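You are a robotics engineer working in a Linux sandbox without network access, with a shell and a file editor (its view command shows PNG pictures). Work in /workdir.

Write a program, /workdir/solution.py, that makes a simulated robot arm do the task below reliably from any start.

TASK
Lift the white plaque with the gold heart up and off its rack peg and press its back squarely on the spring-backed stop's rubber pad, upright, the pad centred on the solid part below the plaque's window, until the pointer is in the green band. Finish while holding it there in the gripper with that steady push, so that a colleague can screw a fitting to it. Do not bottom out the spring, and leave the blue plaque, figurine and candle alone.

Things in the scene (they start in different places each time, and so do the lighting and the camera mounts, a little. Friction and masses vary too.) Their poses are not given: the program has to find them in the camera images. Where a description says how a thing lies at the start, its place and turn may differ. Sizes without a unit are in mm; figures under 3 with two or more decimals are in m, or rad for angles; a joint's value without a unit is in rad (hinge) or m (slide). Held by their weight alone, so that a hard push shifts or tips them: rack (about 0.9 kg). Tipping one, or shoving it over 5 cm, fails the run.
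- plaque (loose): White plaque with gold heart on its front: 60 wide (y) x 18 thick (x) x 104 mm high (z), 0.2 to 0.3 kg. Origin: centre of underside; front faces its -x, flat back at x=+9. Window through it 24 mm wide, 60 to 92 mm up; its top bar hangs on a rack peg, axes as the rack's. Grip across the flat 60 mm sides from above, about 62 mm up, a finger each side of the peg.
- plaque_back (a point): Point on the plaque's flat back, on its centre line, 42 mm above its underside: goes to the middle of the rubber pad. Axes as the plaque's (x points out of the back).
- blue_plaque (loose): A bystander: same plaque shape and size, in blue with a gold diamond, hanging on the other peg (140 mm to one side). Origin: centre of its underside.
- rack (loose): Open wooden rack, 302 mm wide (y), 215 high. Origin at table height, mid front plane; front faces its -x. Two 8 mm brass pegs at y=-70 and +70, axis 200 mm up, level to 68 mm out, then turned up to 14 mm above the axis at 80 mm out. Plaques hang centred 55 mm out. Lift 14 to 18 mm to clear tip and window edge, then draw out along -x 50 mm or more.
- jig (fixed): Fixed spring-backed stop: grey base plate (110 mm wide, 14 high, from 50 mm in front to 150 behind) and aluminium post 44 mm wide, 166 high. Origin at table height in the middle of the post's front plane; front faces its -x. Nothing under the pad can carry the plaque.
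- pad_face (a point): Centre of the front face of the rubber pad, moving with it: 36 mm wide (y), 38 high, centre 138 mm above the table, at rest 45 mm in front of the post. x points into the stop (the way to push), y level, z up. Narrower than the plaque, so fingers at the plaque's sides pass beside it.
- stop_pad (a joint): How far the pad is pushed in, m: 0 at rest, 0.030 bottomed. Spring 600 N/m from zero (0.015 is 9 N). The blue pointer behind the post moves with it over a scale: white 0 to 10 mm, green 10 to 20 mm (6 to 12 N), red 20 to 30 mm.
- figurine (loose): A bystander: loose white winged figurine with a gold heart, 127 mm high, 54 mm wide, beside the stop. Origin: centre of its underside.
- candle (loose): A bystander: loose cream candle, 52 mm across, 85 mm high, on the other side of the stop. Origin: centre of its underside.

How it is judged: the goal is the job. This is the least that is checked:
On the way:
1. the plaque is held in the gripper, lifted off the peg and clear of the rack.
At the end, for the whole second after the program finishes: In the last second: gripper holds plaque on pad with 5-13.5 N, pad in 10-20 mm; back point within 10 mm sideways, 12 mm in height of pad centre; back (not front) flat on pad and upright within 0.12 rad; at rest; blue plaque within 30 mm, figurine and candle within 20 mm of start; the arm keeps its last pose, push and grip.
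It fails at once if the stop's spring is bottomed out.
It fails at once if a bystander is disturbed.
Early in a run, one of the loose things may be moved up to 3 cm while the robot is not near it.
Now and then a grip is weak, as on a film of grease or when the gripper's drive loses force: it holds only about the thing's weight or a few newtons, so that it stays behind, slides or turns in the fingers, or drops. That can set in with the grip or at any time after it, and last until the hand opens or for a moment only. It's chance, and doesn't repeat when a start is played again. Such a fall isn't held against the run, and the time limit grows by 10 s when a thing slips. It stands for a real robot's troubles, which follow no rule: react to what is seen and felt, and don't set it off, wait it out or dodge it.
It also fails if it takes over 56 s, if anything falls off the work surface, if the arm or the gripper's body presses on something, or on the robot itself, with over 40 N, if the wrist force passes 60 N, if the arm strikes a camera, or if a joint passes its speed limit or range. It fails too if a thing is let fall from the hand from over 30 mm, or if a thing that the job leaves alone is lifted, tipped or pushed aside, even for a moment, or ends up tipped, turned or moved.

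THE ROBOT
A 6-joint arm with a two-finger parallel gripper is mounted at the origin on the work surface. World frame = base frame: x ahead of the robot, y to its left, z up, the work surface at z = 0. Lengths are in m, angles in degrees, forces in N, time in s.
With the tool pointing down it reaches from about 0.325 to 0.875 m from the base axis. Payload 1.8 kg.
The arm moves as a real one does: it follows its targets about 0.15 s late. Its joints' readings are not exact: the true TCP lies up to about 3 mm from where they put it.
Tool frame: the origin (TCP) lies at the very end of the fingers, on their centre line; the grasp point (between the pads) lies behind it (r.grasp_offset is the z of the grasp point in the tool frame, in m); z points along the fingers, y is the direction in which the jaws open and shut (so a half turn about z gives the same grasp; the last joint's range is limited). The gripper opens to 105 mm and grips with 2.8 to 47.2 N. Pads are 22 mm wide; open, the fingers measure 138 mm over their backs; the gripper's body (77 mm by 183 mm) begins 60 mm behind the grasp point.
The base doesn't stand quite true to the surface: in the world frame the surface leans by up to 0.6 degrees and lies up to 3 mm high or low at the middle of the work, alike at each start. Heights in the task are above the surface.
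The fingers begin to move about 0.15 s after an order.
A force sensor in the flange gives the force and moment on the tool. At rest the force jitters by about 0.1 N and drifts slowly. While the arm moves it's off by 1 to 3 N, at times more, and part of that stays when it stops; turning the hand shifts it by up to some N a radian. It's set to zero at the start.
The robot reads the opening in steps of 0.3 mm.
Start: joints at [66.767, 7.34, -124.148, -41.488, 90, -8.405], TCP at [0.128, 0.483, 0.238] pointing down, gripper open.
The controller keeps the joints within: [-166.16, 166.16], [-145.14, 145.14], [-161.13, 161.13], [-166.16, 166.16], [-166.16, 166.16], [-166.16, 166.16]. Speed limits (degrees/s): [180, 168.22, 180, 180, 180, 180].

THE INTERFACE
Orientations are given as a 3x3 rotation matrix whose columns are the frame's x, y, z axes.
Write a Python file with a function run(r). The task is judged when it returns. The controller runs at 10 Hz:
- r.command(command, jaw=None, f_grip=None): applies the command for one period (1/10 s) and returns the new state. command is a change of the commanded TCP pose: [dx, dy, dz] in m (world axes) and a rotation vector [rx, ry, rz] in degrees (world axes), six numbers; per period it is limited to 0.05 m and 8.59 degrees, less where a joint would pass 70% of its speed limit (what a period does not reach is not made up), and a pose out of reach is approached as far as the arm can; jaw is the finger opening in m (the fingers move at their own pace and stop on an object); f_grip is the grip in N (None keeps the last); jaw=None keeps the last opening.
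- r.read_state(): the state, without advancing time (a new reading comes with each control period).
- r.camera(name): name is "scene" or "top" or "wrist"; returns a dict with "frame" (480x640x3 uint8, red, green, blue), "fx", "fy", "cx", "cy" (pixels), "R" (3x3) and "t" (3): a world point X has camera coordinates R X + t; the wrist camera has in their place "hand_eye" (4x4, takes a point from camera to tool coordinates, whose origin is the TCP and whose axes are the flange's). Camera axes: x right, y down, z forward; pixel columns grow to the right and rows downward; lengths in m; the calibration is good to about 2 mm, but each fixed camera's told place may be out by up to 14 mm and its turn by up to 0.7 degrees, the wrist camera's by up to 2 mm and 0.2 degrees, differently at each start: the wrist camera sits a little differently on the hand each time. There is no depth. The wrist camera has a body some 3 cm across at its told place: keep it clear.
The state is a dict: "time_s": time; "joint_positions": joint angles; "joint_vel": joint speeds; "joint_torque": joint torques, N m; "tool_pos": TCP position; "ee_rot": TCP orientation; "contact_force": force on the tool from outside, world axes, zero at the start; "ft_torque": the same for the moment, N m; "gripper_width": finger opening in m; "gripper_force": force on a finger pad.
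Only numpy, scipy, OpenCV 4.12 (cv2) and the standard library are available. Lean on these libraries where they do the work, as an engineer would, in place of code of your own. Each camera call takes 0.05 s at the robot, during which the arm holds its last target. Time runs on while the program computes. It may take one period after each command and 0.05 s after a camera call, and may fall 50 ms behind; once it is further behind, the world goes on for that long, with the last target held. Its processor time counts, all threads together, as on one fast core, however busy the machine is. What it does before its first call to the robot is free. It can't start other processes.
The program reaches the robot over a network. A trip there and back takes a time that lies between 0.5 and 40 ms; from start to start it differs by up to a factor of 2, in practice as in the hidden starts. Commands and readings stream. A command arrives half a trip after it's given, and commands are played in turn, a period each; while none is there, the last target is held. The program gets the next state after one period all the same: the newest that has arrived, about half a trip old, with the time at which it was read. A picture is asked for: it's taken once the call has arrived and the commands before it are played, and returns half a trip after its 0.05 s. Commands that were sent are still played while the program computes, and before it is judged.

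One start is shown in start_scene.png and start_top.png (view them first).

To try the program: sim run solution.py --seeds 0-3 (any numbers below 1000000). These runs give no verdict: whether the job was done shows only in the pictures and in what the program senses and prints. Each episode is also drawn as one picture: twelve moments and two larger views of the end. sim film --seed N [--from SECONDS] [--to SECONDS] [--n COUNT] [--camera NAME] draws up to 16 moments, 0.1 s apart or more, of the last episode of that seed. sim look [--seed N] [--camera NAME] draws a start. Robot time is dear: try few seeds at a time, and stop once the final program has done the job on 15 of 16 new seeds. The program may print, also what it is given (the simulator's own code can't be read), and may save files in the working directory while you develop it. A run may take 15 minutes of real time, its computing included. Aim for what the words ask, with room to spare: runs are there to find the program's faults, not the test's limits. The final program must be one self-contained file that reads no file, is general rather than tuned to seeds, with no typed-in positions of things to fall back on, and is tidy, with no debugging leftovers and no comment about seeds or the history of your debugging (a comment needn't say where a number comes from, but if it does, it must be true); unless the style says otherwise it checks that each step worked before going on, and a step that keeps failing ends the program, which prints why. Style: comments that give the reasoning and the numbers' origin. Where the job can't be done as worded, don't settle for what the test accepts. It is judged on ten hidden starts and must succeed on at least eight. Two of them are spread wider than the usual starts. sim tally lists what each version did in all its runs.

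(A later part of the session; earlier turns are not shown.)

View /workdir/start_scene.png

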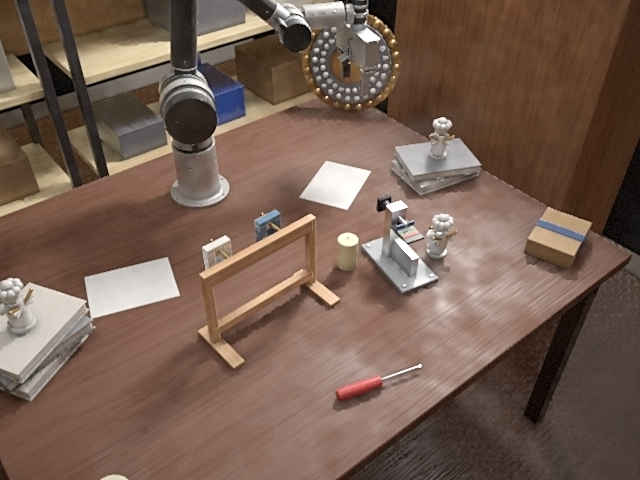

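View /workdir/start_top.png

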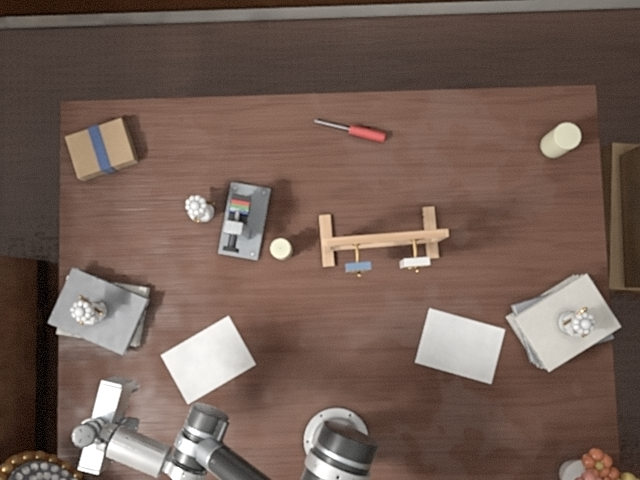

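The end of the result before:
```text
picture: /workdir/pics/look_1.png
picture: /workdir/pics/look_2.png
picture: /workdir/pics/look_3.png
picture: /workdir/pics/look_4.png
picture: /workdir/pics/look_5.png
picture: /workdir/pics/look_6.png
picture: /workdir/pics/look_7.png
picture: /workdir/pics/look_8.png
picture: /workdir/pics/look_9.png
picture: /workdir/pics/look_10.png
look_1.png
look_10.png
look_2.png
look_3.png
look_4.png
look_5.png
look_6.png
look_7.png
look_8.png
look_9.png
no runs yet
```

```bash
cd /workdir; python3 -c "
import cv2,numpy as np
im=[cv2.imread(f'pics/look_{i}.png') for i in range(1,11)]
print([i.shape for i in im])
im=[cv2.resize(i,(640,480)) for i in im]
cv2.imwrite('m.png',np.vstack([np.hstack(im[0:3]),np.hstack(im[3:6]),np.hstack(im[6:9])]))"
```

View /workdir/m.png

```text
[(480, 640, 3), (480, 640, 3), (480, 640, 3), (480, 640, 3), (480, 640, 3), (480, 640, 3), (480, 640, 3), (480, 640, 3), (480, 640, 3), (480, 640, 3)]
```

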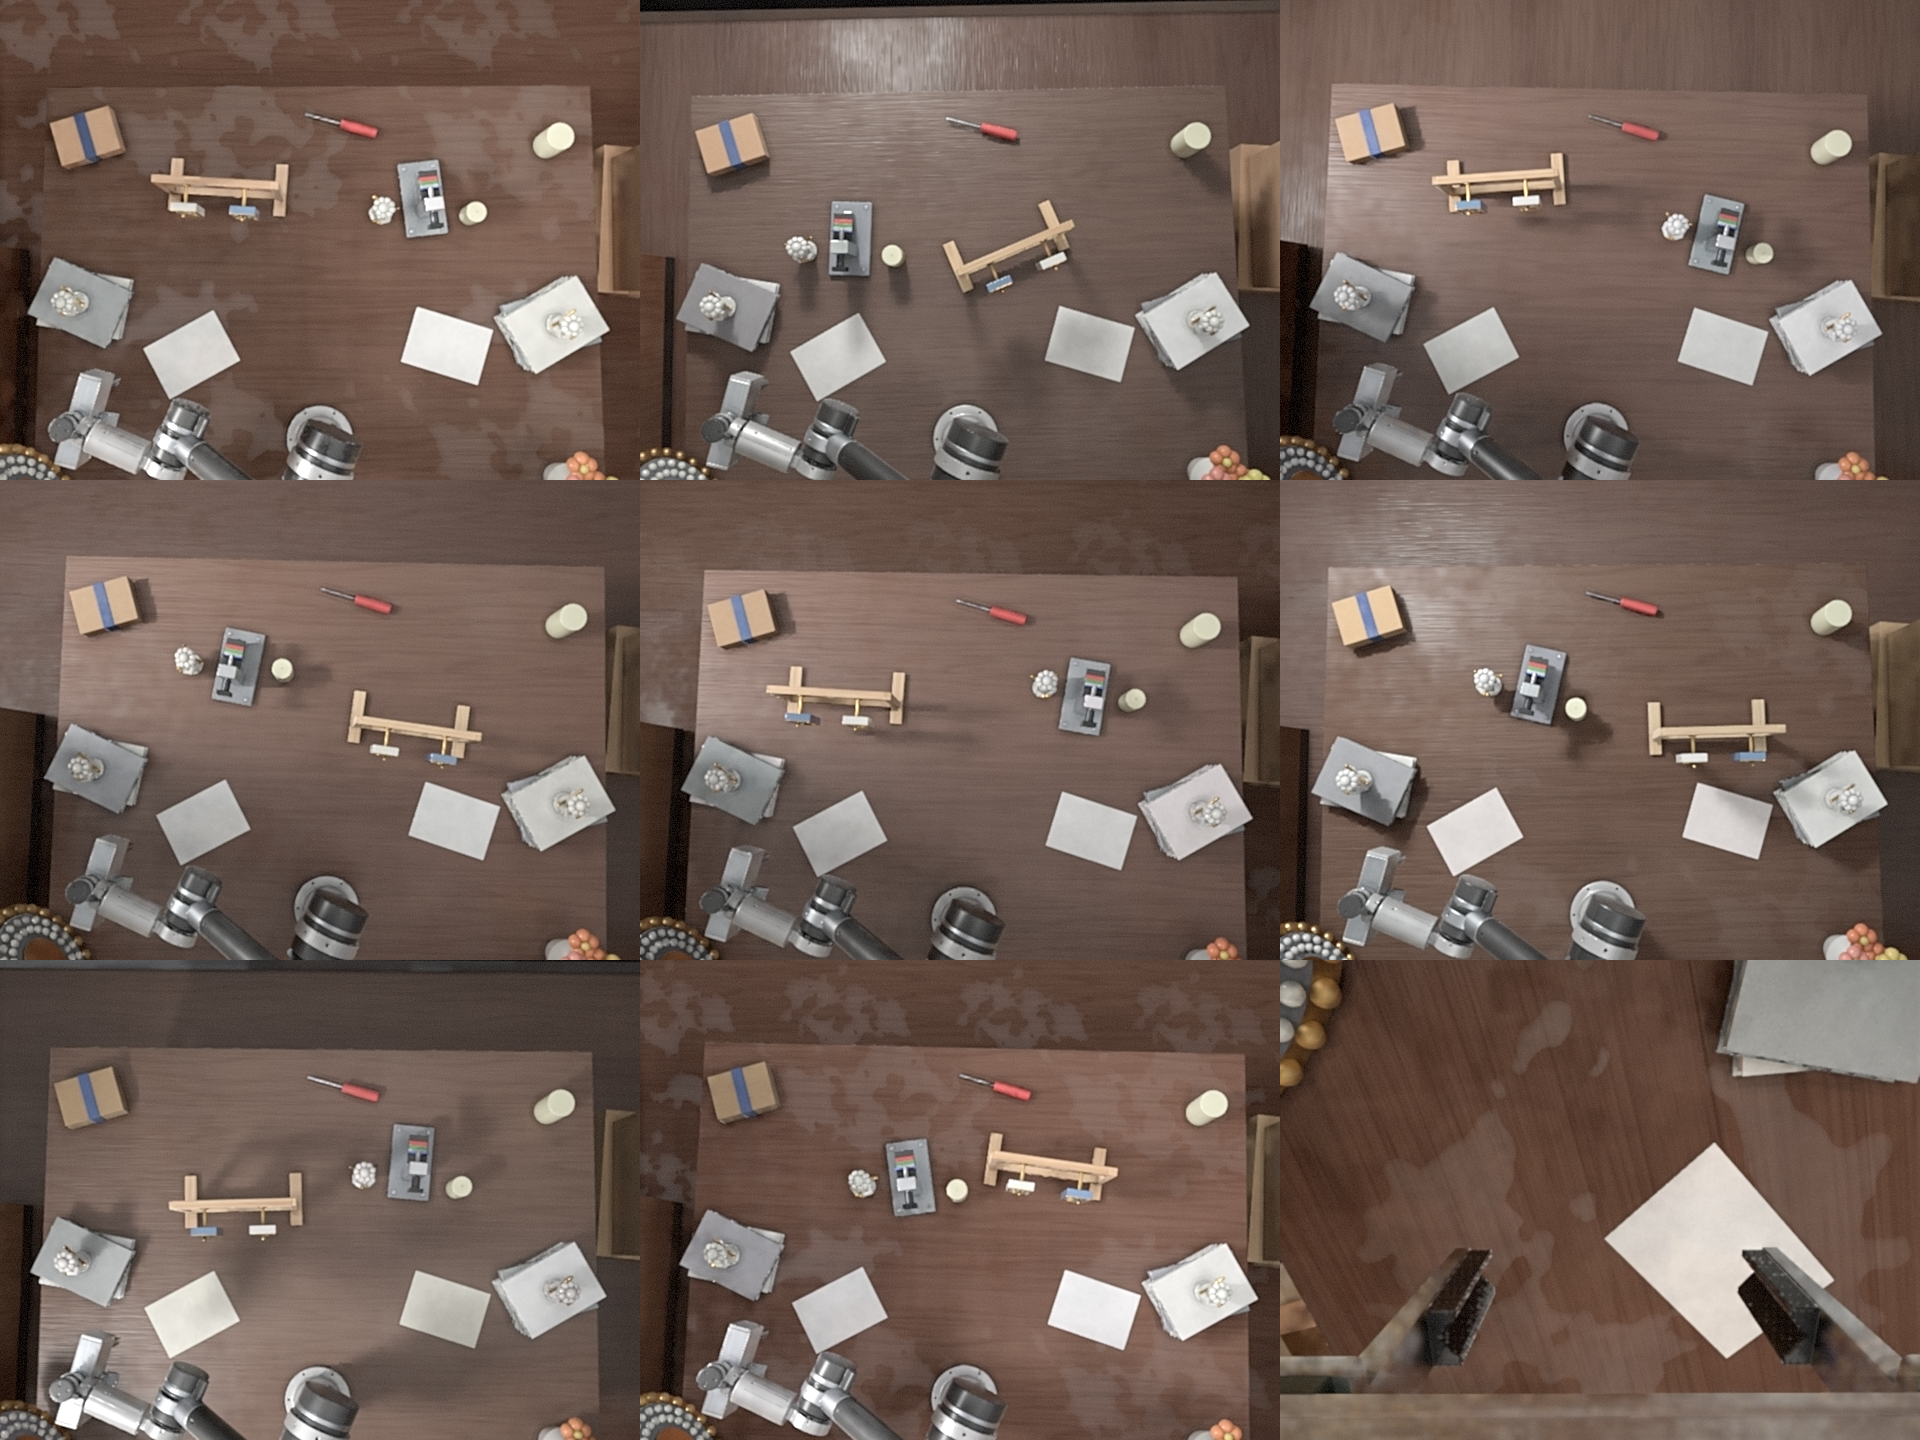

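```bash
cd /workdir; mkdir -p d; cat > probe.py <<'E'
import numpy as np, pickle, time, os
def run(r):
    np.set_printoptions(precision=4,suppress=True)
    s=r.read_state(); print(s, r.grasp_offset, [a for a in dir(r) if not a.startswith('_')])
    out={'s':s}
    for n in ['top','scene','wrist']:
        c=r.camera(n); out[n]=c
        print(n,{k:v for k,v in c.items() if k!='frame'})
    k=len([f for f in os.listdir('d') if f.startswith('p')])
    pickle.dump(out,open(f'd/p{k}.pkl','wb'))
E
sim run probe.py --seeds 0-1; ls d
```

```text
seed 0: ran (1.47 s)
  peaks (forces smoothed over 0.04 s; joint_speed as a share of its limit): {'wrist_N': 0.01, 'joint_speed': 0.0}
  printed:
    {'time_s': 0.0, 'joint_positions': array([  66.7664,    7.38  , -124.2109,  -41.4673,   90.    ,   -8.4056]), 'joint_vel': array([ 0.0576, -0.0414, -0.1404, -0.0622, -0.0896, -0.0046]), 'joint_torque': array([  0.117 , -16.691 ,  12.6785,  -3.288 ,   0.0047,   0.0023]), 'tool_pos': array([0.1277, 0.4828, 0.2376]), 'ee_rot': array([[ 0.2559,  0.9667, -0.0009],
           [ 0.9667, -0.2559, -0.002 ],
           [-0.0021, -0.0003, -1.    ]]), 'contact_force': array([0., 0., 0.]), 'ft_torque': array([-0.0001, -0.0008,  0.0005]), 'gripper_force': 0.0, 'gripper_width': 0.10530099999999999} -0.0115 ['MotionError', 'camera', 'command', 'grasp_offset', 'read_state']
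    top {'fx': 632.4158358400462, 'fy': 632.4158358400462, 'cx': 322.9546533418383, 'cy': 239.1911917612924, 'R': array([[-0.0131, -0.9999,  0.0057],
           [-0.9964,  0.0125, -0.084 ],
           [ 0.0839, -0.0068, -0.9965]]), 't': array([-0.0018,  0.5301,  1.6671])}
    scene {'fx': 623.296046447463, 'fy': 623.296046447463, 'cx': 314.75923020030905, 'cy': 250.93444100144973, 'R': array([[ 0.6216,  0.7833,  0.0039],
           [ 0.5282, -0.4154, -0.7405],
           [-0.5784,  0.4624, -0.672 ]]), 't': array([-0.322 , -0.1732,  1.8551])}
    wrist {'fx': 396.0237670722861, 'fy': 396.0237670722861, 'cx': 317.26965083751384, 'cy': 234.61280152742373, 'hand_eye': array([[ 0.0001, -0.958 , -0.2868,  0.0792],
           [ 1.    , -0.0002,  0.0012, -0.0077],
           [-0.0012, -0.2868,  0.958 , -0.1537],
           [ 0.    ,  0.    ,  0.    ,  1.    ]])}
seed 1: ran (1.47 s)
  peaks (forces smoothed over 0.04 s; joint_speed as a share of its limit): {'wrist_N': 0.01, 'joint_speed': 0.0}
  printed:
    {'time_s': 0.0, 'joint_positions': array([  66.7666,    7.3801, -124.2111,  -41.4674,   90.0001,   -8.4052]), 'joint_vel': array([-0.0268,  0.0181, -0.1224, -0.0165,  0.1451,  0.1019]), 'joint_torque': array([  0.1182, -16.6982,  12.6812,  -3.2872,   0.0107,   0.0053]), 'tool_pos': array([0.1277, 0.4828, 0.2376]), 'ee_rot': array([[ 0.2559,  0.9667, -0.0009],
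           [ 0.9667, -0.2559, -0.002 ],
           [-0.0021, -0.0003, -1.    ]]), 'contact_force': array([0., 0., 0.]), 'ft_torque': array([0.0095, 0.0064, 0.0036]), 'gripper_force': 0.0, 'gripper_width': 0.10530099999999999} -0.0115 ['MotionError', 'camera', 'command', 'grasp_offset', 'read_state']
    top {'fx': 632.4158358400462, 'fy': 632.4158358400462, 'cx': 322.9546533418383, 'cy': 239.1911917612924, 'R': array([[-0.0198, -0.9998, -0.0036],
           [-0.9956,  0.0201, -0.0913],
           [ 0.0913,  0.0018, -0.9958]]), 't': array([0.03  , 0.5159, 1.68  ])}
    scene {'fx': 623.296046447463, 'fy': 623.296046447463, 'cx': 314.75923020030905, 'cy': 250.93444100144973, 'R': array([[ 0.6301,  0.7765,  0.0107],
           [ 0.5155, -0.4079, -0.7536],
           [-0.5808,  0.4804, -0.6572]]), 't': array([-0.3345, -0.1819,  1.8368])}
    wrist {'fx': 396.0237670722861, 'fy': 396.0237670722861, 'cx': 317.26965083751384, 'cy': 234.61280152742373, 'hand_eye': array([[ 0.0001, -0.958 , -0.2868,  0.0792],
           [ 1.    , -0.0002,  0.0012, -0.0077],
           [-0.0012, -0.2868,  0.958 , -0.1537],
           [ 0.    ,  0.    ,  0.    ,  1.    ]])}
2 run
p0.pkl
p1.pkl
```

```bash
cd /workdir; cat > v.py <<'E'
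import pickle,cv2,numpy as np
o=[]
for k,(a,b) in enumerate([((140,140),(380,140)),((290,185),(130,180))]):
    f=pickle.load(open(f'd/p{k}.pkl','rb'))['top']['frame'][...,::-1]
    o.append(np.hstack([cv2.resize(f[y:y+120,x:x+160],None,fx=5,fy=5,interpolation=cv2.INTER_CUBIC) for x,y in (a,b)]))
cv2.imwrite('m.png',np.vstack(o))
E
python3 v.py
```

View /workdir/m.png

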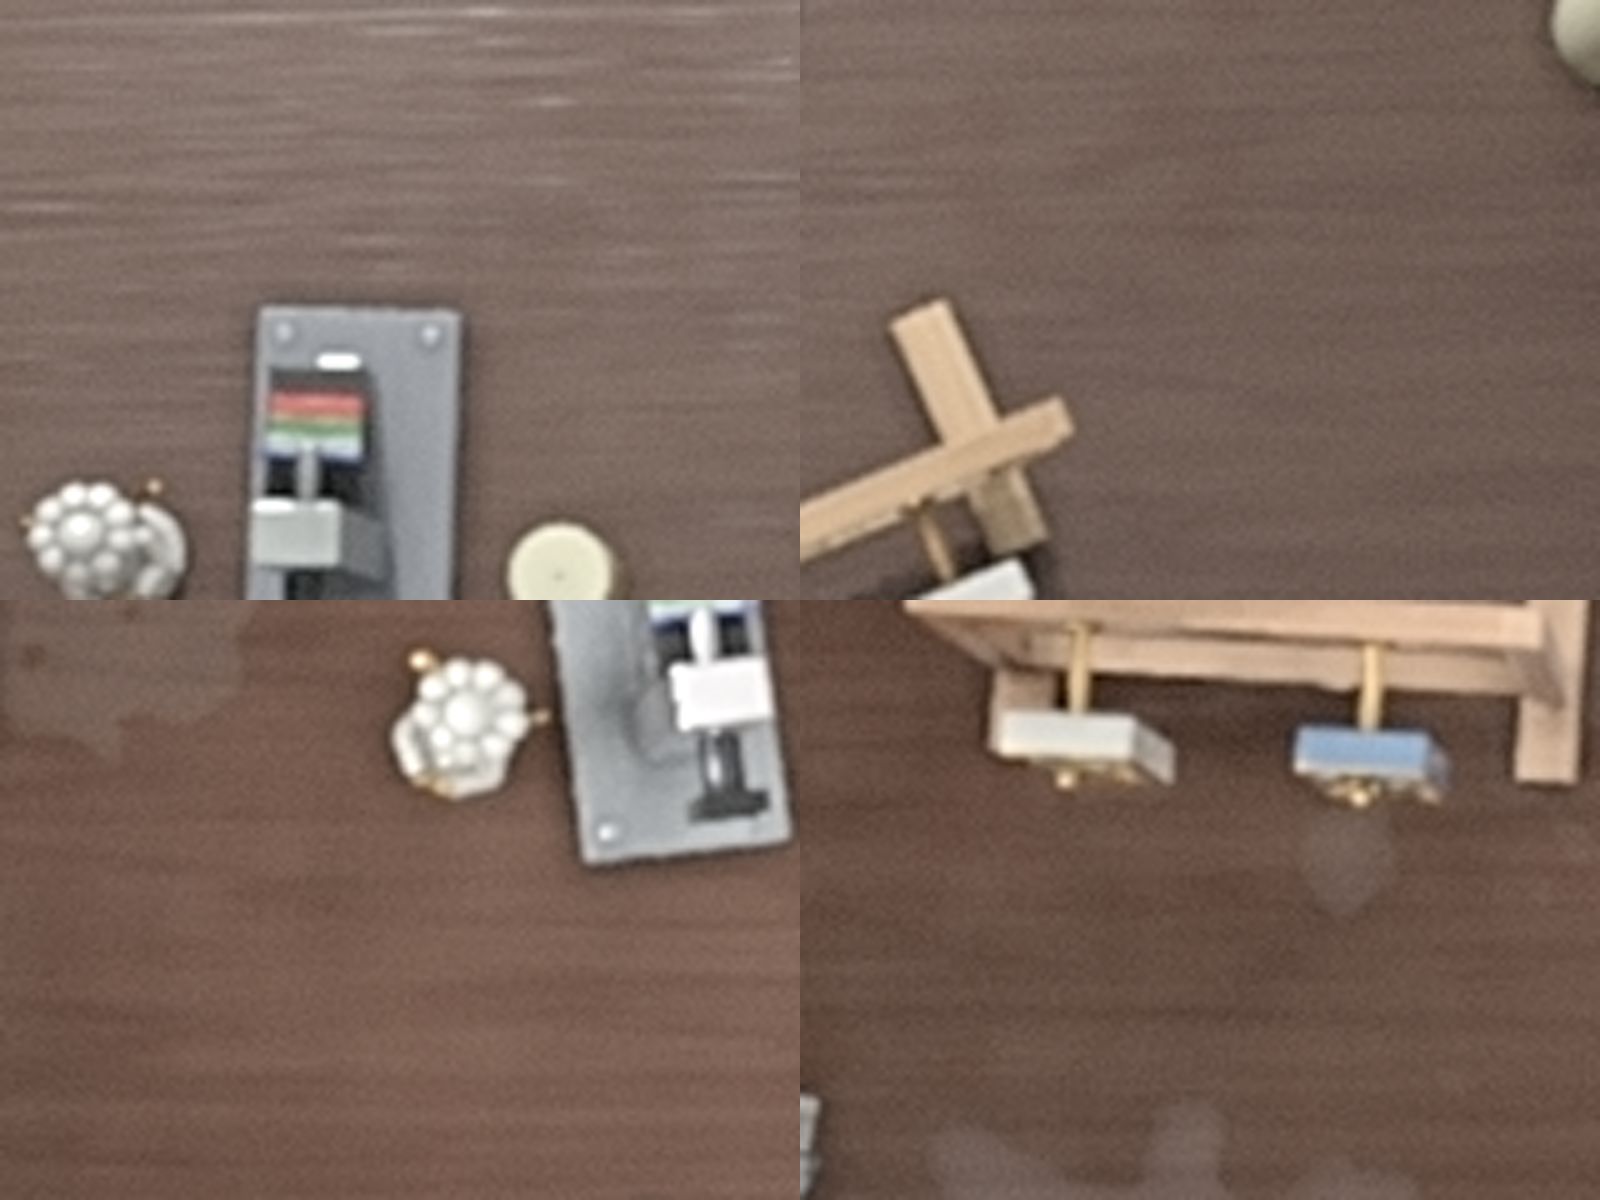

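```bash
cd /workdir; cat > coarse.py <<'E'
import cv2, numpy as np
def rot_z(a):
    c,s=np.cos(a),np.sin(a); return np.array([[c,-s,0],[s,c,0],[0,0,1.]])
def K(c): return np.array([[c['fx'],0,c['cx']],[0,c['fy'],c['cy']],[0,0,1.]])
CELL=0.004; N=330; MID=np.array([0.55,0,0])
def plan(cam,img,yaw,z):
    Rz=rot_z(yaw)
    o=MID+Rz@np.array([-N/2*CELL,-N/2*CELL,0])+[0,0,z]
    H=K(cam)@np.column_stack([cam['R']@Rz[:,0]*CELL,cam['R']@Rz[:,1]*CELL,cam['R']@o+cam['t']])
    return cv2.warpPerspective(img,H,(N,N),flags=cv2.INTER_LINEAR|cv2.WARP_INVERSE_MAP),o,Rz
def patch(m,x,y,lx,ly):
    b=cv2.blur(m,(max(1,round(lx/CELL)),max(1,round(ly/CELL))))
    return cv2.warpAffine(b,np.array([[1,0,x/CELL],[0,1,y/CELL]]),(N,N),flags=cv2.INTER_LINEAR|cv2.WARP_INVERSE_MAP)
def feats(f):
    f=f.astype(np.float32)+1; R,G,B=cv2.split(f); S=R+G+B
    return dict(light=np.log(S),blue=(B-R)/S,green=(G-R)/S)
def find_rack(cam):
    F=feats(cam['frame']); best=(-9,)
    for yaw in np.radians(np.arange(-60,61,4)):
        L,o,Rz=plan(cam,F['light'],yaw,.215); B,_,_=plan(cam,F['blue'],yaw,.215)
        beam=patch(L,.011,0,.012,.284)-.5*(patch(L,-.02,0,.012,.284)+patch(L,.042,0,.012,.284))
        wb=patch(B,.011,0,.012,.284)
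        for side in (1,-1):
            bl=patch(B,-.055,-.07*side,.012,.052)
            wh=patch(L,-.055,.07*side,.012,.052)-patch(L,-.055,0,.012,.036)
            sc=np.minimum(np.minimum(beam/.4,bl/.1),wh/.5)+.2*(beam/.4+bl/.1+wh/.5)
            _,v,_,(i,j)=cv2.minMaxLoc(sc)
            if v>best[0]: best=(v,o+Rz@[i*CELL,j*CELL,-.215],yaw,side,beam[j,i],bl[j,i],wh[j,i])
    return best
def find_jig(cam):
    F=feats(cam['frame']); best=(-9,)
    for yaw in np.radians(np.arange(-60,61,4)):
        B,o,Rz=plan(cam,F['blue'],yaw,.014); G,_,_=plan(cam,F['green'],yaw,.125)
        inner=patch(B,.05,0,.196,.108); outer=patch(B,.05,0,.228,.14)
        a,b=.196*.108,.228*.14
        plate=inner-(outer*b-inner*a)/(b-a)
        sca=cv2.dilate(patch(G,.075,0,.012,.044)-patch(G,.087,0,.012,.044),np.ones((7,7)))
        sc=plate/.1*np.clip(sca/.08,0,1)
        _,v,_,(i,j)=cv2.minMaxLoc(sc)
        if v>best[0]: best=(v,o+Rz@[i*CELL,j*CELL,-.014],yaw,plate[j,i],sca[j,i])
    return best
if __name__=='__main__':
    import pickle,time
    np.set_printoptions(precision=3,suppress=True)
    cam=pickle.load(open('d/p1.pkl','rb'))['top']; ims=[]
    for f in [f'pics/look_{i}.png' for i in range(1,9)]+['start_top.png']:
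        im=cv2.imread(f); cam['frame']=im[...,::-1].copy(); t=time.time()
        a=find_rack(cam); b=find_jig(cam); print(time.time()-t,np.hstack(a),np.hstack(b))
        def pr(p,yaw,pts):
            q=(np.array(pts)@rot_z(yaw).T+p)@cam['R'].T+cam['t']; q=q@K(cam).T; return (q[:,:2]/q[:,2:]).round().astype(np.int32)
        cv2.polylines(im,[pr(a[1],a[2],[[0,.151,.215],[0,-.151,.215],[-.055,.07*a[3],.215]])],True,(0,255,0))
        cv2.polylines(im,[pr(b[1],b[2],[[-.05,.055,.014],[.15,.055,.014],[.15,-.055,.014],[-.05,-.055,.014]])],False,(0,255,0))
        ims.append(im[80:330])
    cv2.imwrite('m.png',np.vstack([np.hstack(ims[i:i+3]) for i in (0,3,6)]))
E
python3 coarse.py
```

View /workdir/m.png

```text
0.22067475318908691 [ 3.084  0.965  0.801  0.     0.279 -1.     1.929  0.     5.299] [ 0.988  0.59  -0.285  0.     0.14   0.099  0.149]
0.21535968780517578 [ 3.198  0.965  0.801  0.     0.279 -1.     1.912  0.     5.605] [ 0.706  0.487  0.297  0.    -0.07   0.071  0.136]
0.2284388542175293 [ 3.256  0.965  0.801  0.     0.279 -1.     1.954  0.     5.697] [ 0.899  0.493 -0.3    0.    -0.279  0.09   0.145]
0.2299177646636963 [ 3.265  0.965  0.801  0.     0.279 -1.     1.928  0.     5.754] [ 0.796  0.627  0.229  0.    -0.209  0.08   0.151]
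0.23317432403564453 [ 3.202  0.965  0.801  0.     0.279 -1.     1.893  0.     5.637] [ 0.816  0.542 -0.325  0.    -0.209  0.082  0.148]
0.22591924667358398 [ 3.312  0.965  0.801  0.     0.279 -1.     1.98   0.     5.804] [ 0.871  0.579  0.174  0.    -0.209  0.087  0.144]
0.2360243797302246 [ 3.004  0.965  0.801  0.     0.279 -1.     1.805  0.     5.254] [0.675 0.312 0.636 0.    1.047 0.067 0.099]
0.23095417022705078 [ 3.116  0.965  0.801  0.     0.279 -1.     1.836  0.     5.495] [1.077 0.541 0.124 0.    0.14  0.108 0.153]
0.23606300354003906 [ 3.013  0.965  0.801  0.     0.279 -1.     1.805  0.     5.276] [ 1.152  0.534  0.212  0.    -0.209  0.115  0.155]
```

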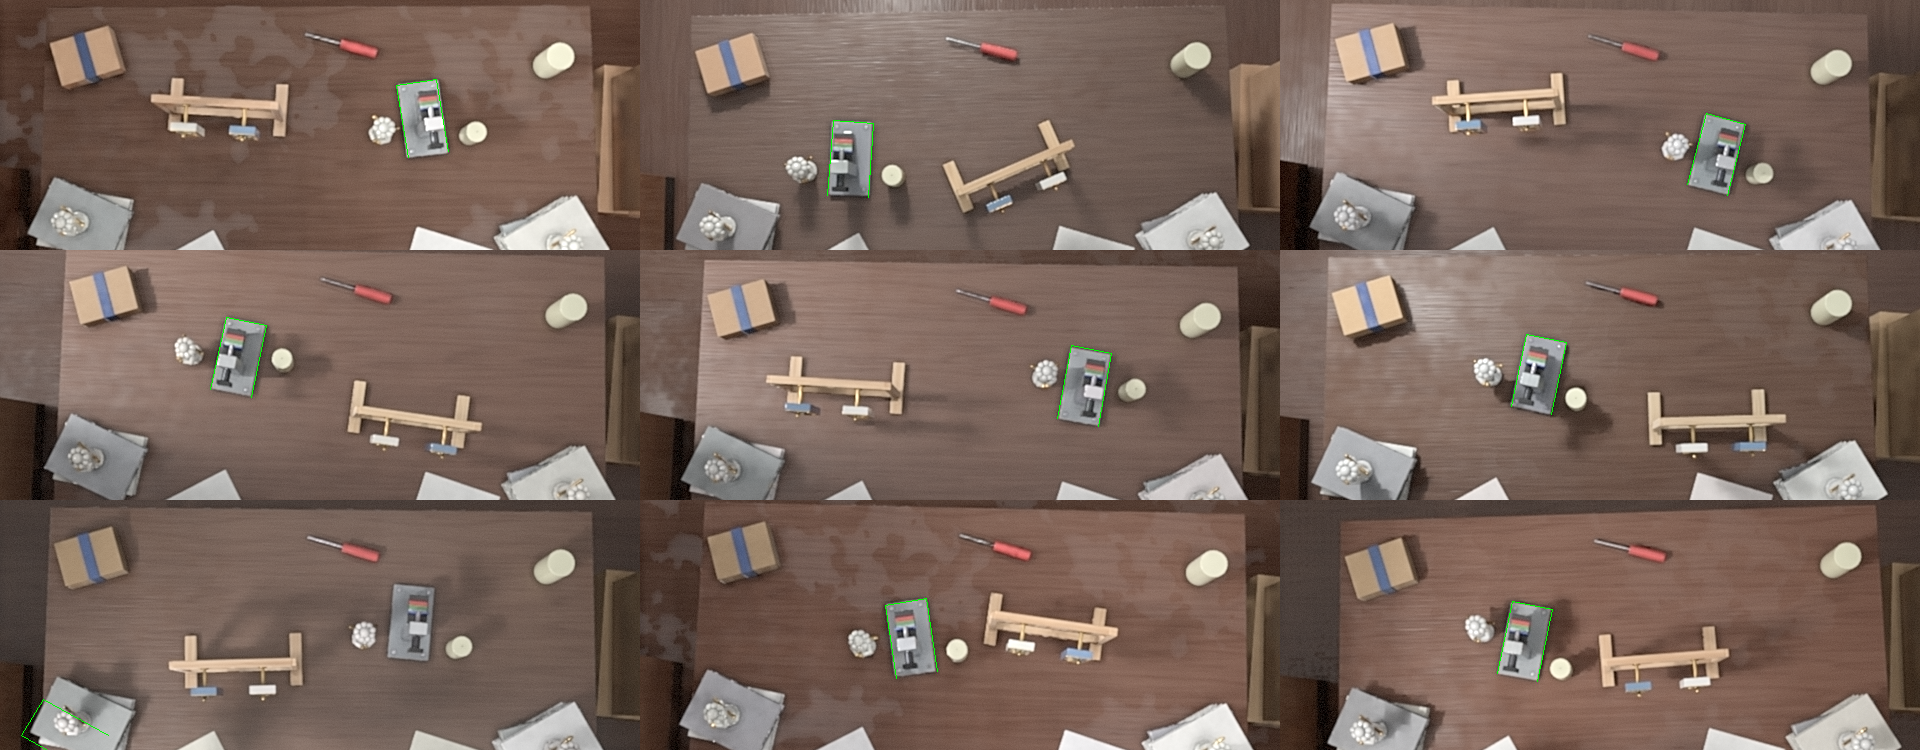

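```bash
cd /workdir; python3 - <<'E'
s=open('coarse.py').read()
s=s.replace("flags=cv2.INTER_LINEAR|cv2.WARP_INVERSE_MAP)","flags=cv2.INTER_LINEAR|cv2.WARP_INVERSE_MAP,borderMode=cv2.BORDER_REPLICATE)")
s=s.replace("green=(G-R)/S)","green=(G-np.maximum(R,B))/S,red=(R-np.maximum(G,B))/S)")
s=s.replace("sc=np.minimum(np.minimum(beam/.4,bl/.1),wh/.5)+.2*(beam/.4+bl/.1+wh/.5)","sc=np.cbrt(np.maximum(beam/.5,0)*np.maximum(bl/.1,0)*np.maximum(wh/.7,0))")
s=s.replace("""        sca=cv2.dilate(patch(G,.075,0,.012,.044)-patch(G,.087,0,.012,.044),np.ones((7,7)))
        sc=plate/.1*np.clip(sca/.08,0,1)""","""        Rd,_,_=plan(cam,F['red'],yaw,.125)
        sca=cv2.dilate(np.minimum(patch(G,.075,0,.004,.036)*3,patch(Rd,.087,0,.004,.036)),np.ones((7,7)))
        sc=plate/.1*np.clip(sca/.04,0,1)""")
open('coarse.py','w').write(s)
E
python3 coarse.py
```

View /workdir/m.png

```text
0.2544434070587158 [ 1.07   0.644  0.25   0.    -0.07   1.     0.54   0.064  1.248] [ 0.988  0.59  -0.285  0.     0.14   0.099  0.114]
0.24904513359069824 [ 1.085  0.485 -0.138  0.     0.349 -1.     0.562  0.07   1.138] [ 0.706  0.487  0.297  0.    -0.07   0.071  0.122]
0.24350738525390625 [ 0.913  0.661  0.244  0.     0.07  -1.     0.352  0.084  0.902] [ 0.899  0.493 -0.3    0.    -0.279  0.09   0.128]
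0.21515631675720215 [ 1.02   0.482 -0.229  0.    -0.14   1.     0.669  0.064  0.874] [ 0.796  0.627  0.229  0.    -0.209  0.08   0.137]
0.21100950241088867 [ 0.834  0.576  0.311  0.    -0.07  -1.     0.453  0.07   0.636] [ 0.816  0.542 -0.325  0.    -0.209  0.082  0.102]
0.21501660346984863 [ 1.324  0.478 -0.284  0.     0.     1.     0.845  0.094  1.026] [ 0.871  0.579  0.174  0.    -0.209  0.087  0.135]
0.21690058708190918 [ 1.069  0.498  0.204  0.     0.    -1.     0.653  0.076  0.858] [ 0.666  0.581 -0.239  0.    -0.14   0.067  0.121]
0.21204757690429688 [ 1.076  0.587 -0.223  0.    -0.14   1.     0.562  0.08   0.968] [1.077 0.541 0.124 0.    0.14  0.108 0.127]
0.19520187377929688 [ 1.034  0.509 -0.155  0.     0.07  -1.     0.686  0.072  0.78 ] [ 1.152  0.534  0.212  0.    -0.209  0.115  0.143]
```

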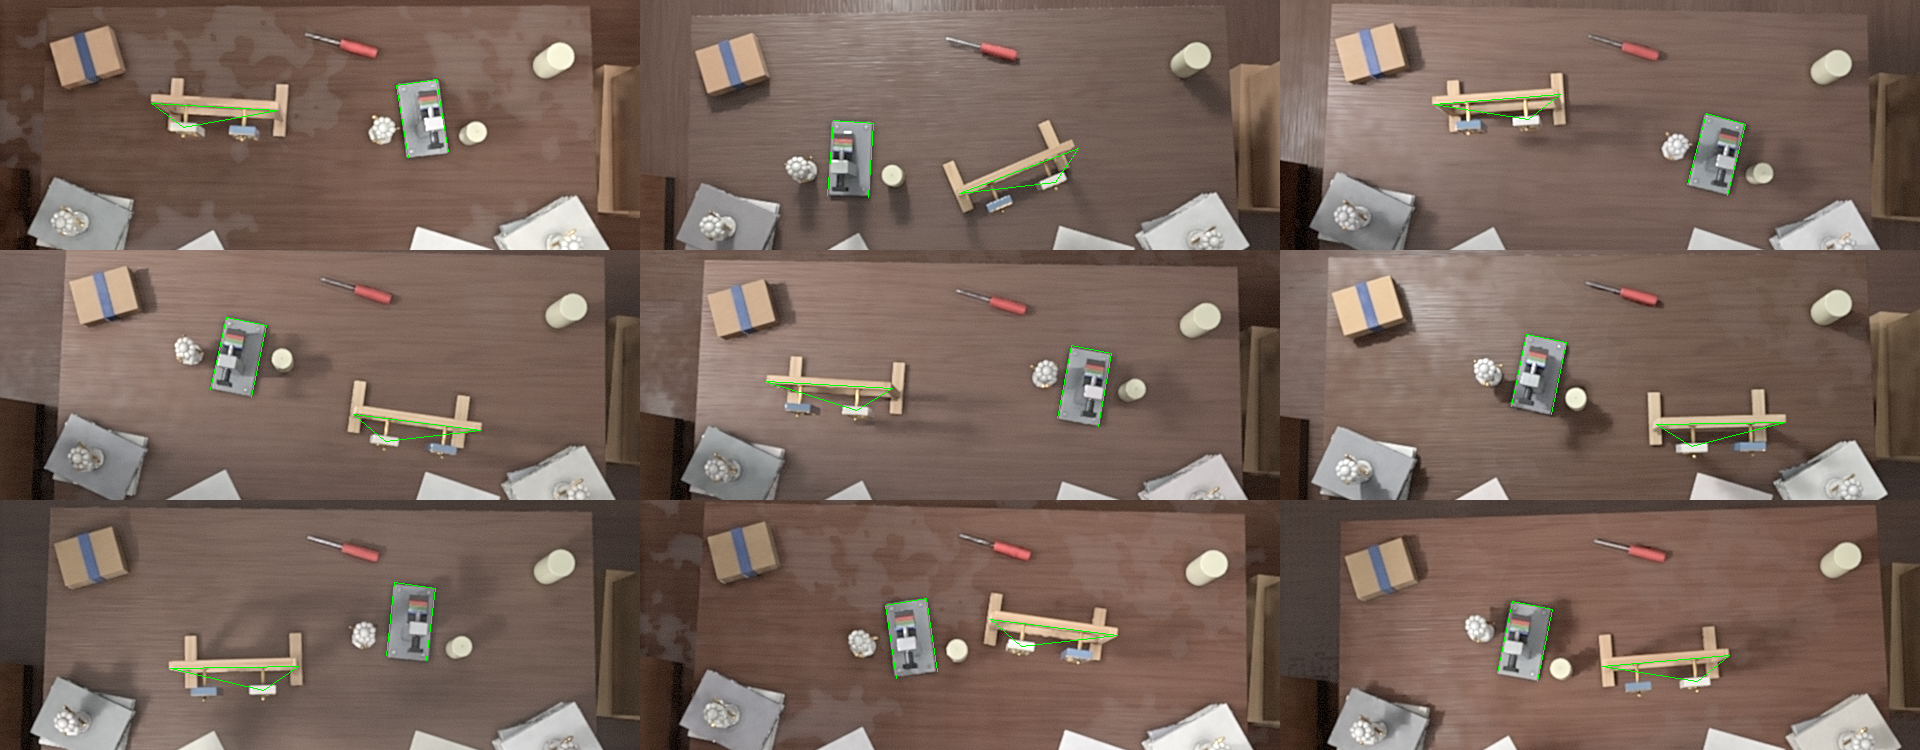

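```bash
cd /workdir; (sed '/^if __name__/,$d' coarse.py; cat <<'E'
import pickle,os
from scipy.spatial.transform import Rotation as Rot
def down(y): return rot_z(y)@np.diag([1.,-1,-1])
def run(r):
    np.set_printoptions(precision=4,suppress=True)
    s=r.read_state(); top=r.camera('top')
    a=find_rack(top); b=find_jig(top); print(a,b)
    P=s['tool_pos'].copy(); R=s['ee_rot'].copy(); log=[]
    def go(p,yaw):
        nonlocal P,R,s
        Rt=down(yaw); rv=Rot.from_matrix(Rt@R.T).as_rotvec()
        pol=lambda p:np.array([np.hypot(*p[:2]),np.arctan2(p[1],p[0]),p[2]])
        A,B=pol(P),pol(p); n=int(max(np.linalg.norm(p-P)/.025,np.linalg.norm(rv)/.07,6)); u0=0
        for k in range(1,n+1):
            u=.5-.5*np.cos(np.pi*k/n); c=A+(B-A)*u; q=np.array([c[0]*np.cos(c[1]),c[0]*np.sin(c[1]),c[2]])
            s=r.command(np.r_[q-P,np.degrees(rv*(u-u0))]); P=q;u0=u
        R=Rt
        for k in range(6):
            s=r.command(np.zeros(6)); print(k,(s['tool_pos']-P)*1e3,end=' ')
        print('\n',s['time_s'],np.degrees(Rot.from_matrix(s['ee_rot']@R.T).as_rotvec()),s['contact_force'],s['ft_torque'],s['joint_positions'])
        log.append((r.camera('wrist'),r.read_state()))
    go(P+[0,0,.08],np.arctan2(R[1,0],R[0,0]))
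    for x,z in((-.045,.30),(-.09,.25),(-.15,.22)): go(b[1]+rot_z(b[2])@[x,0,z],b[2])
    go(P*[1,1,0]+[0,0,.3],b[2])
    for x,z in((-.055,.32),(-.055,.26),(-.17,.26)): go(a[1]+rot_z(a[2])@[x,.07*a[3],z],a[2])
    pickle.dump((top,a,b,log),open(f'd/w{int(b[1][1]*1000)}.pkl','wb'))
E
) > probe.py; sim run probe.py --seeds 0-1; ls d
cat > v.py <<'E'
import pickle,cv2,numpy as np,glob
o=[]
for f in sorted(glob.glob('d/w*')):
    L=pickle.load(open(f,'rb'))[3]
    im=[l[0]['frame'][...,::-1] for l in L]
    o+=[np.hstack(im[1:4]),np.hstack(im[5:8])]
cv2.imwrite('m.png',np.vstack(o))
E
python3 v.py
```

View /workdir/m.png

```text
seed 0: ran (16.68 s, 0.43 s of it while the program computed)
  peaks (forces smoothed over 0.04 s; joint_speed as a share of its limit): {'wrist_N': 1.23, 'joint_speed': 0.27}
  printed:
    (1.0703346729278564, array([0.6437, 0.2501, 0.    ]), np.float64(-0.06981317007977318), 1, np.float32(0.5400467), np.float32(0.06366403), np.float32(1.2482495)) (0.9880529046058655, array([ 0.5901, -0.2852,  0.    ]), np.float64(0.13962634015954636), np.float32(0.09880529), np.float32(0.11364656))
    0 [ 0.081   0.1964 -5.0115] 1 [ 0.035   0.0904 -1.7796] 2 [ 0.0237  0.0548 -1.3484] 3 [ 0.0951  0.224  -0.9595] 4 [ 0.1591  0.3731 -0.6667] 5 [0.1786 0.4161 0.1034] 
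     1.6917 [ 0.0358 -0.0152 -0.0003] [-0.1603  0.2397 -0.9899] [ 0.0024 -0.0111 -0.0028] [  66.7664    0.0135 -115.2224  -25.2748   90.0002   -8.4054]
    0 [0.7782 1.9768 1.1483] 1 [0.3503 0.8612 1.0827] 2 [0.3378 0.7721 1.1195] 3 [0.3371 0.7709 1.1213] 4 [0.337  0.7729 1.1271] 5 [0.4249 0.9022 1.1252] 
     5.8583 [ 0.0046 -0.1531  0.0324] [ 6.8326 -5.853  -0.0064] [-0.2263 -0.2339 -0.0762] [-34.8427  17.5435 -97.4073 -25.0738  90.0913 -42.875 ]
    0 [ 2.9487  0.0287 -0.2991] 1 [ 1.0557  0.0414 -0.889 ] 2 [0.7707 0.1776 0.2645] 3 [0.589  0.3198 0.853 ] 4 [0.4375 0.4409 0.907 ] 5 [0.3501 0.5051 0.8558] 
     7.1167 [ 0.022  -0.1207  0.0008] [ 6.5297 -6.1526 -0.17  ] [-0.2299 -0.2269 -0.0772] [ -37.9029   16.7089 -108.9642  -35.7549   90.0914  -45.9036]
    0 [3.0472 0.7033 2.8036] 1 [0.8362 0.4014 1.5565] 2 [0.5158 0.4599 1.2352] 3 [0.4426 0.5252 1.1325] 4 [0.3905 0.5722 1.0629] 5 [0.3602 0.5996 1.0205] 
     8.375 [-0.0046 -0.1402  0.0138] [ 7.001  -6.2908 -0.0388] [-0.2359 -0.2401 -0.0752] [ -42.5128   14.0995 -119.6223  -43.8283   90.0913  -50.5265]
    0 [-0.7016  1.5776 -4.3386] 1 [-0.5607  1.4466 -1.1352] 2 [-0.4019  1.3003 -0.4284] 3 [-0.1419  1.0596  0.1926] 4 [0.0411 0.8936 0.5914] 5 [0.1507 0.7952 0.8224] 
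     9.6417 [-0.0006 -0.1362  0.0141] [ 6.7355 -6.6816 -0.5605] [-0.2513 -0.2243 -0.067 ] [ -42.5126    6.4975 -111.6456  -28.244    90.0916  -50.5267]
    0 [ 1.197  -2.3561  1.2514] 1 [ 0.537  -0.3939  1.1286] 2 [ 0.4711 -0.0698  1.2109] 3 [0.4573 0.0216 1.2151] 4 [0.3955 0.1579 1.1056] 5 [0.3263 0.3045 0.9973] 
     12.8083 [-0.0197 -0.1256 -0.0221] [ 7.4655 -7.6995 -0.0316] [-0.2983 -0.2522 -0.0917] [ 22.4326  24.4431 -83.4329 -17.9846  89.9339  26.4546]
    0 [0.7243 0.741  3.9633] 1 [0.5422 0.668  1.5734] 2 [0.6254 0.7021 1.4319] 3 [0.4778 0.6434 1.1307] 4 [0.371  0.5971 0.9363] 5 [0.3031 0.5705 0.8201] 
     14.0667 [-0.0299 -0.1091  0.0002] [ 6.545  -7.7399  0.4165] [-0.273  -0.2265 -0.0821] [ 22.4553  27.8496 -89.6669 -27.6059  89.9307  26.4551]
    0 [ 6.0625  1.056  -0.3457] 1 [ 1.5402  0.9709 -0.1641] 2 [ 0.6265  0.6368 -1.0419] 3 [ 0.4071  0.522  -1.3551] 4 [ 0.3069  0.4701 -0.8412] 5 [0.3134 0.4763 0.1653] 
     15.325 [-0.0525 -0.049  -0.013 ] [ 6.8182 -8.0416 -0.2365] [-0.2935 -0.2431 -0.0792] [  27.5547   15.9624 -107.9533  -33.9349   89.9308   31.5678]
seed 1: ran (14.78 s, 0.43 s of it while the program computed)
  peaks (forces smoothed over 0.04 s; joint_speed as a share of its limit): {'wrist_N': 1.23, 'joint_speed': 0.37}
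  printed:
    (1.1103549003601074, array([ 0.4721, -0.1135,  0.    ]), np.float64(0.3490658503988659), -1, np.float32(0.5528846), np.float32(0.07051457), np.float32(1.2289667)) (0.6705299615859985, array([0.4768, 0.3299, 0.    ]), np.float64(-0.06981317007977318), np.float32(0.067053), np.float32(0.12953468))
    0 [ 0.0814  0.1971 -5.0096] 1 [ 0.0381  0.091  -1.7788] 2 [ 0.024   0.0554 -1.347 ] 3 [ 0.0976  0.2245 -0.9561] 4 [ 0.1635  0.3739 -0.664 ] 5 [0.179  0.4171 0.1022] 
     1.6917 [ 0.0356 -0.0154  0.0001] [ 0.0721  0.1077 -0.4246] [-0.0005 -0.0014 -0.004 ] [  66.7667    0.0138 -115.2227  -25.2753   89.9999   -8.4053]
    0 [-1.8397  1.6058  1.2647] 1 [-0.5821  0.7256  0.9494] 2 [-0.3012  0.7395  1.0025] 3 [-0.193   0.7995  1.0437] 4 [-0.0536  0.6913  0.9987] 5 [-0.0168  0.7142  0.9423] 
     4.25 [-0.0381 -0.1188  0.032 ] [-7.4422  0.8229 -0.2059] [-0.0093  0.038  -0.0351] [  30.0349    7.7459 -110.1459  -27.9755   89.9076   34.0029]
    0 [ 7.0157 -1.835   5.0697] 1 [ 3.6375 -0.9437  2.5612] 2 [ 2.1677 -0.1929  1.7877] 3 [1.3193 0.2096 1.3483] 4 [0.8137 0.4082 1.0615] 5 [0.5333 0.4975 0.8931] 
     5.5167 [-0.0284 -0.126  -0.0206] [-6.6156  0.1817  0.6593] [-0.0125  0.0207 -0.028 ] [  32.833     7.7492 -120.8377  -38.6774   89.9078   36.8536]
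    0 [2.6544 0.4525 0.7278] 1 [0.6207 0.6277 0.3687] 2 [0.4245 0.6153 0.6028] 3 [0.3595 0.5654 0.6979] 4 [0.3189 0.5344 0.7697] 5 [0.2962 0.5186 0.833 ] 
     6.775 [-0.0292 -0.1142 -0.0083] [-6.384   0.6658  0.1881] [-0.0069  0.0126 -0.0384] [  37.2949    5.941  -130.2552  -46.2694   89.9076   41.3031]
    0 [-0.8858 -0.3771 -4.428 ] 1 [-0.7998 -0.3144 -1.2656] 2 [-0.5755 -0.1447 -0.4398] 3 [-0.2642  0.0916  0.2437] 4 [-0.0556  0.2501  0.6669] 5 [0.0705 0.3454 0.9165] 
     8.0333 [-0.0081 -0.1422 -0.0083] [-6.7799  0.1261 -0.1482] [-0.0123  0.0363 -0.0415] [  37.2948   -2.8379 -121.382   -28.6523   89.9074   41.303 ]
    0 [1.5594 4.352  2.7718] 1 [0.6931 2.0682 1.9538] 2 [0.4547 1.3611 1.3432] 3 [0.3796 1.0484 1.1045] 4 [0.3237 0.8372 1.0309] 5 [0.2748 0.6928 0.9915] 
     10.9 [ 0.0045 -0.1201  0.0233] [-4.3509 -0.2573  0.296 ] [-0.0189  0.0052 -0.0074] [ -32.6091   -2.2253 -116.7952  -24.6686   90.0685  -52.6324]
    0 [ 1.3487 -0.2463  4.8108] 1 [0.9687 0.0002 2.0816] 2 [0.8312 0.088  1.7323] 3 [0.5994 0.2352 1.3625] 4 [0.4353 0.3417 1.1171] 5 [0.3383 0.4048 0.9741] 
     12.1583 [ 0.0242 -0.113  -0.0034] [-4.5728 -0.913   0.4682] [-0.0128  0.0021 -0.0118] [ -32.6397    2.9881 -124.007   -37.0772   90.0813  -52.6362]
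    0 [ 7.1115 -0.1062  3.0846] 1 [ 2.3173 -0.434   2.2726] 2 [1.1584 0.0396 1.0488] 3 [0.8325 0.3691 0.5816] 4 [0.6645 0.5385 0.3452] 5 [0.5627 0.6456 0.1996] 
     13.425 [ 0.0942 -0.0839  0.0369] [-4.3668 -0.7411  0.1822] [-0.0166  0.0074 -0.0178] [ -45.3934   -8.4013 -134.677   -36.2675   90.1259  -65.4303]
seed 0 drawn, picture: /workdir/pics/film_4_0.png
seed 1 drawn, picture: /workdir/pics/film_4_1.png
2 run
p0.pkl
p1.pkl
w-285.pkl
w329.pkl
```

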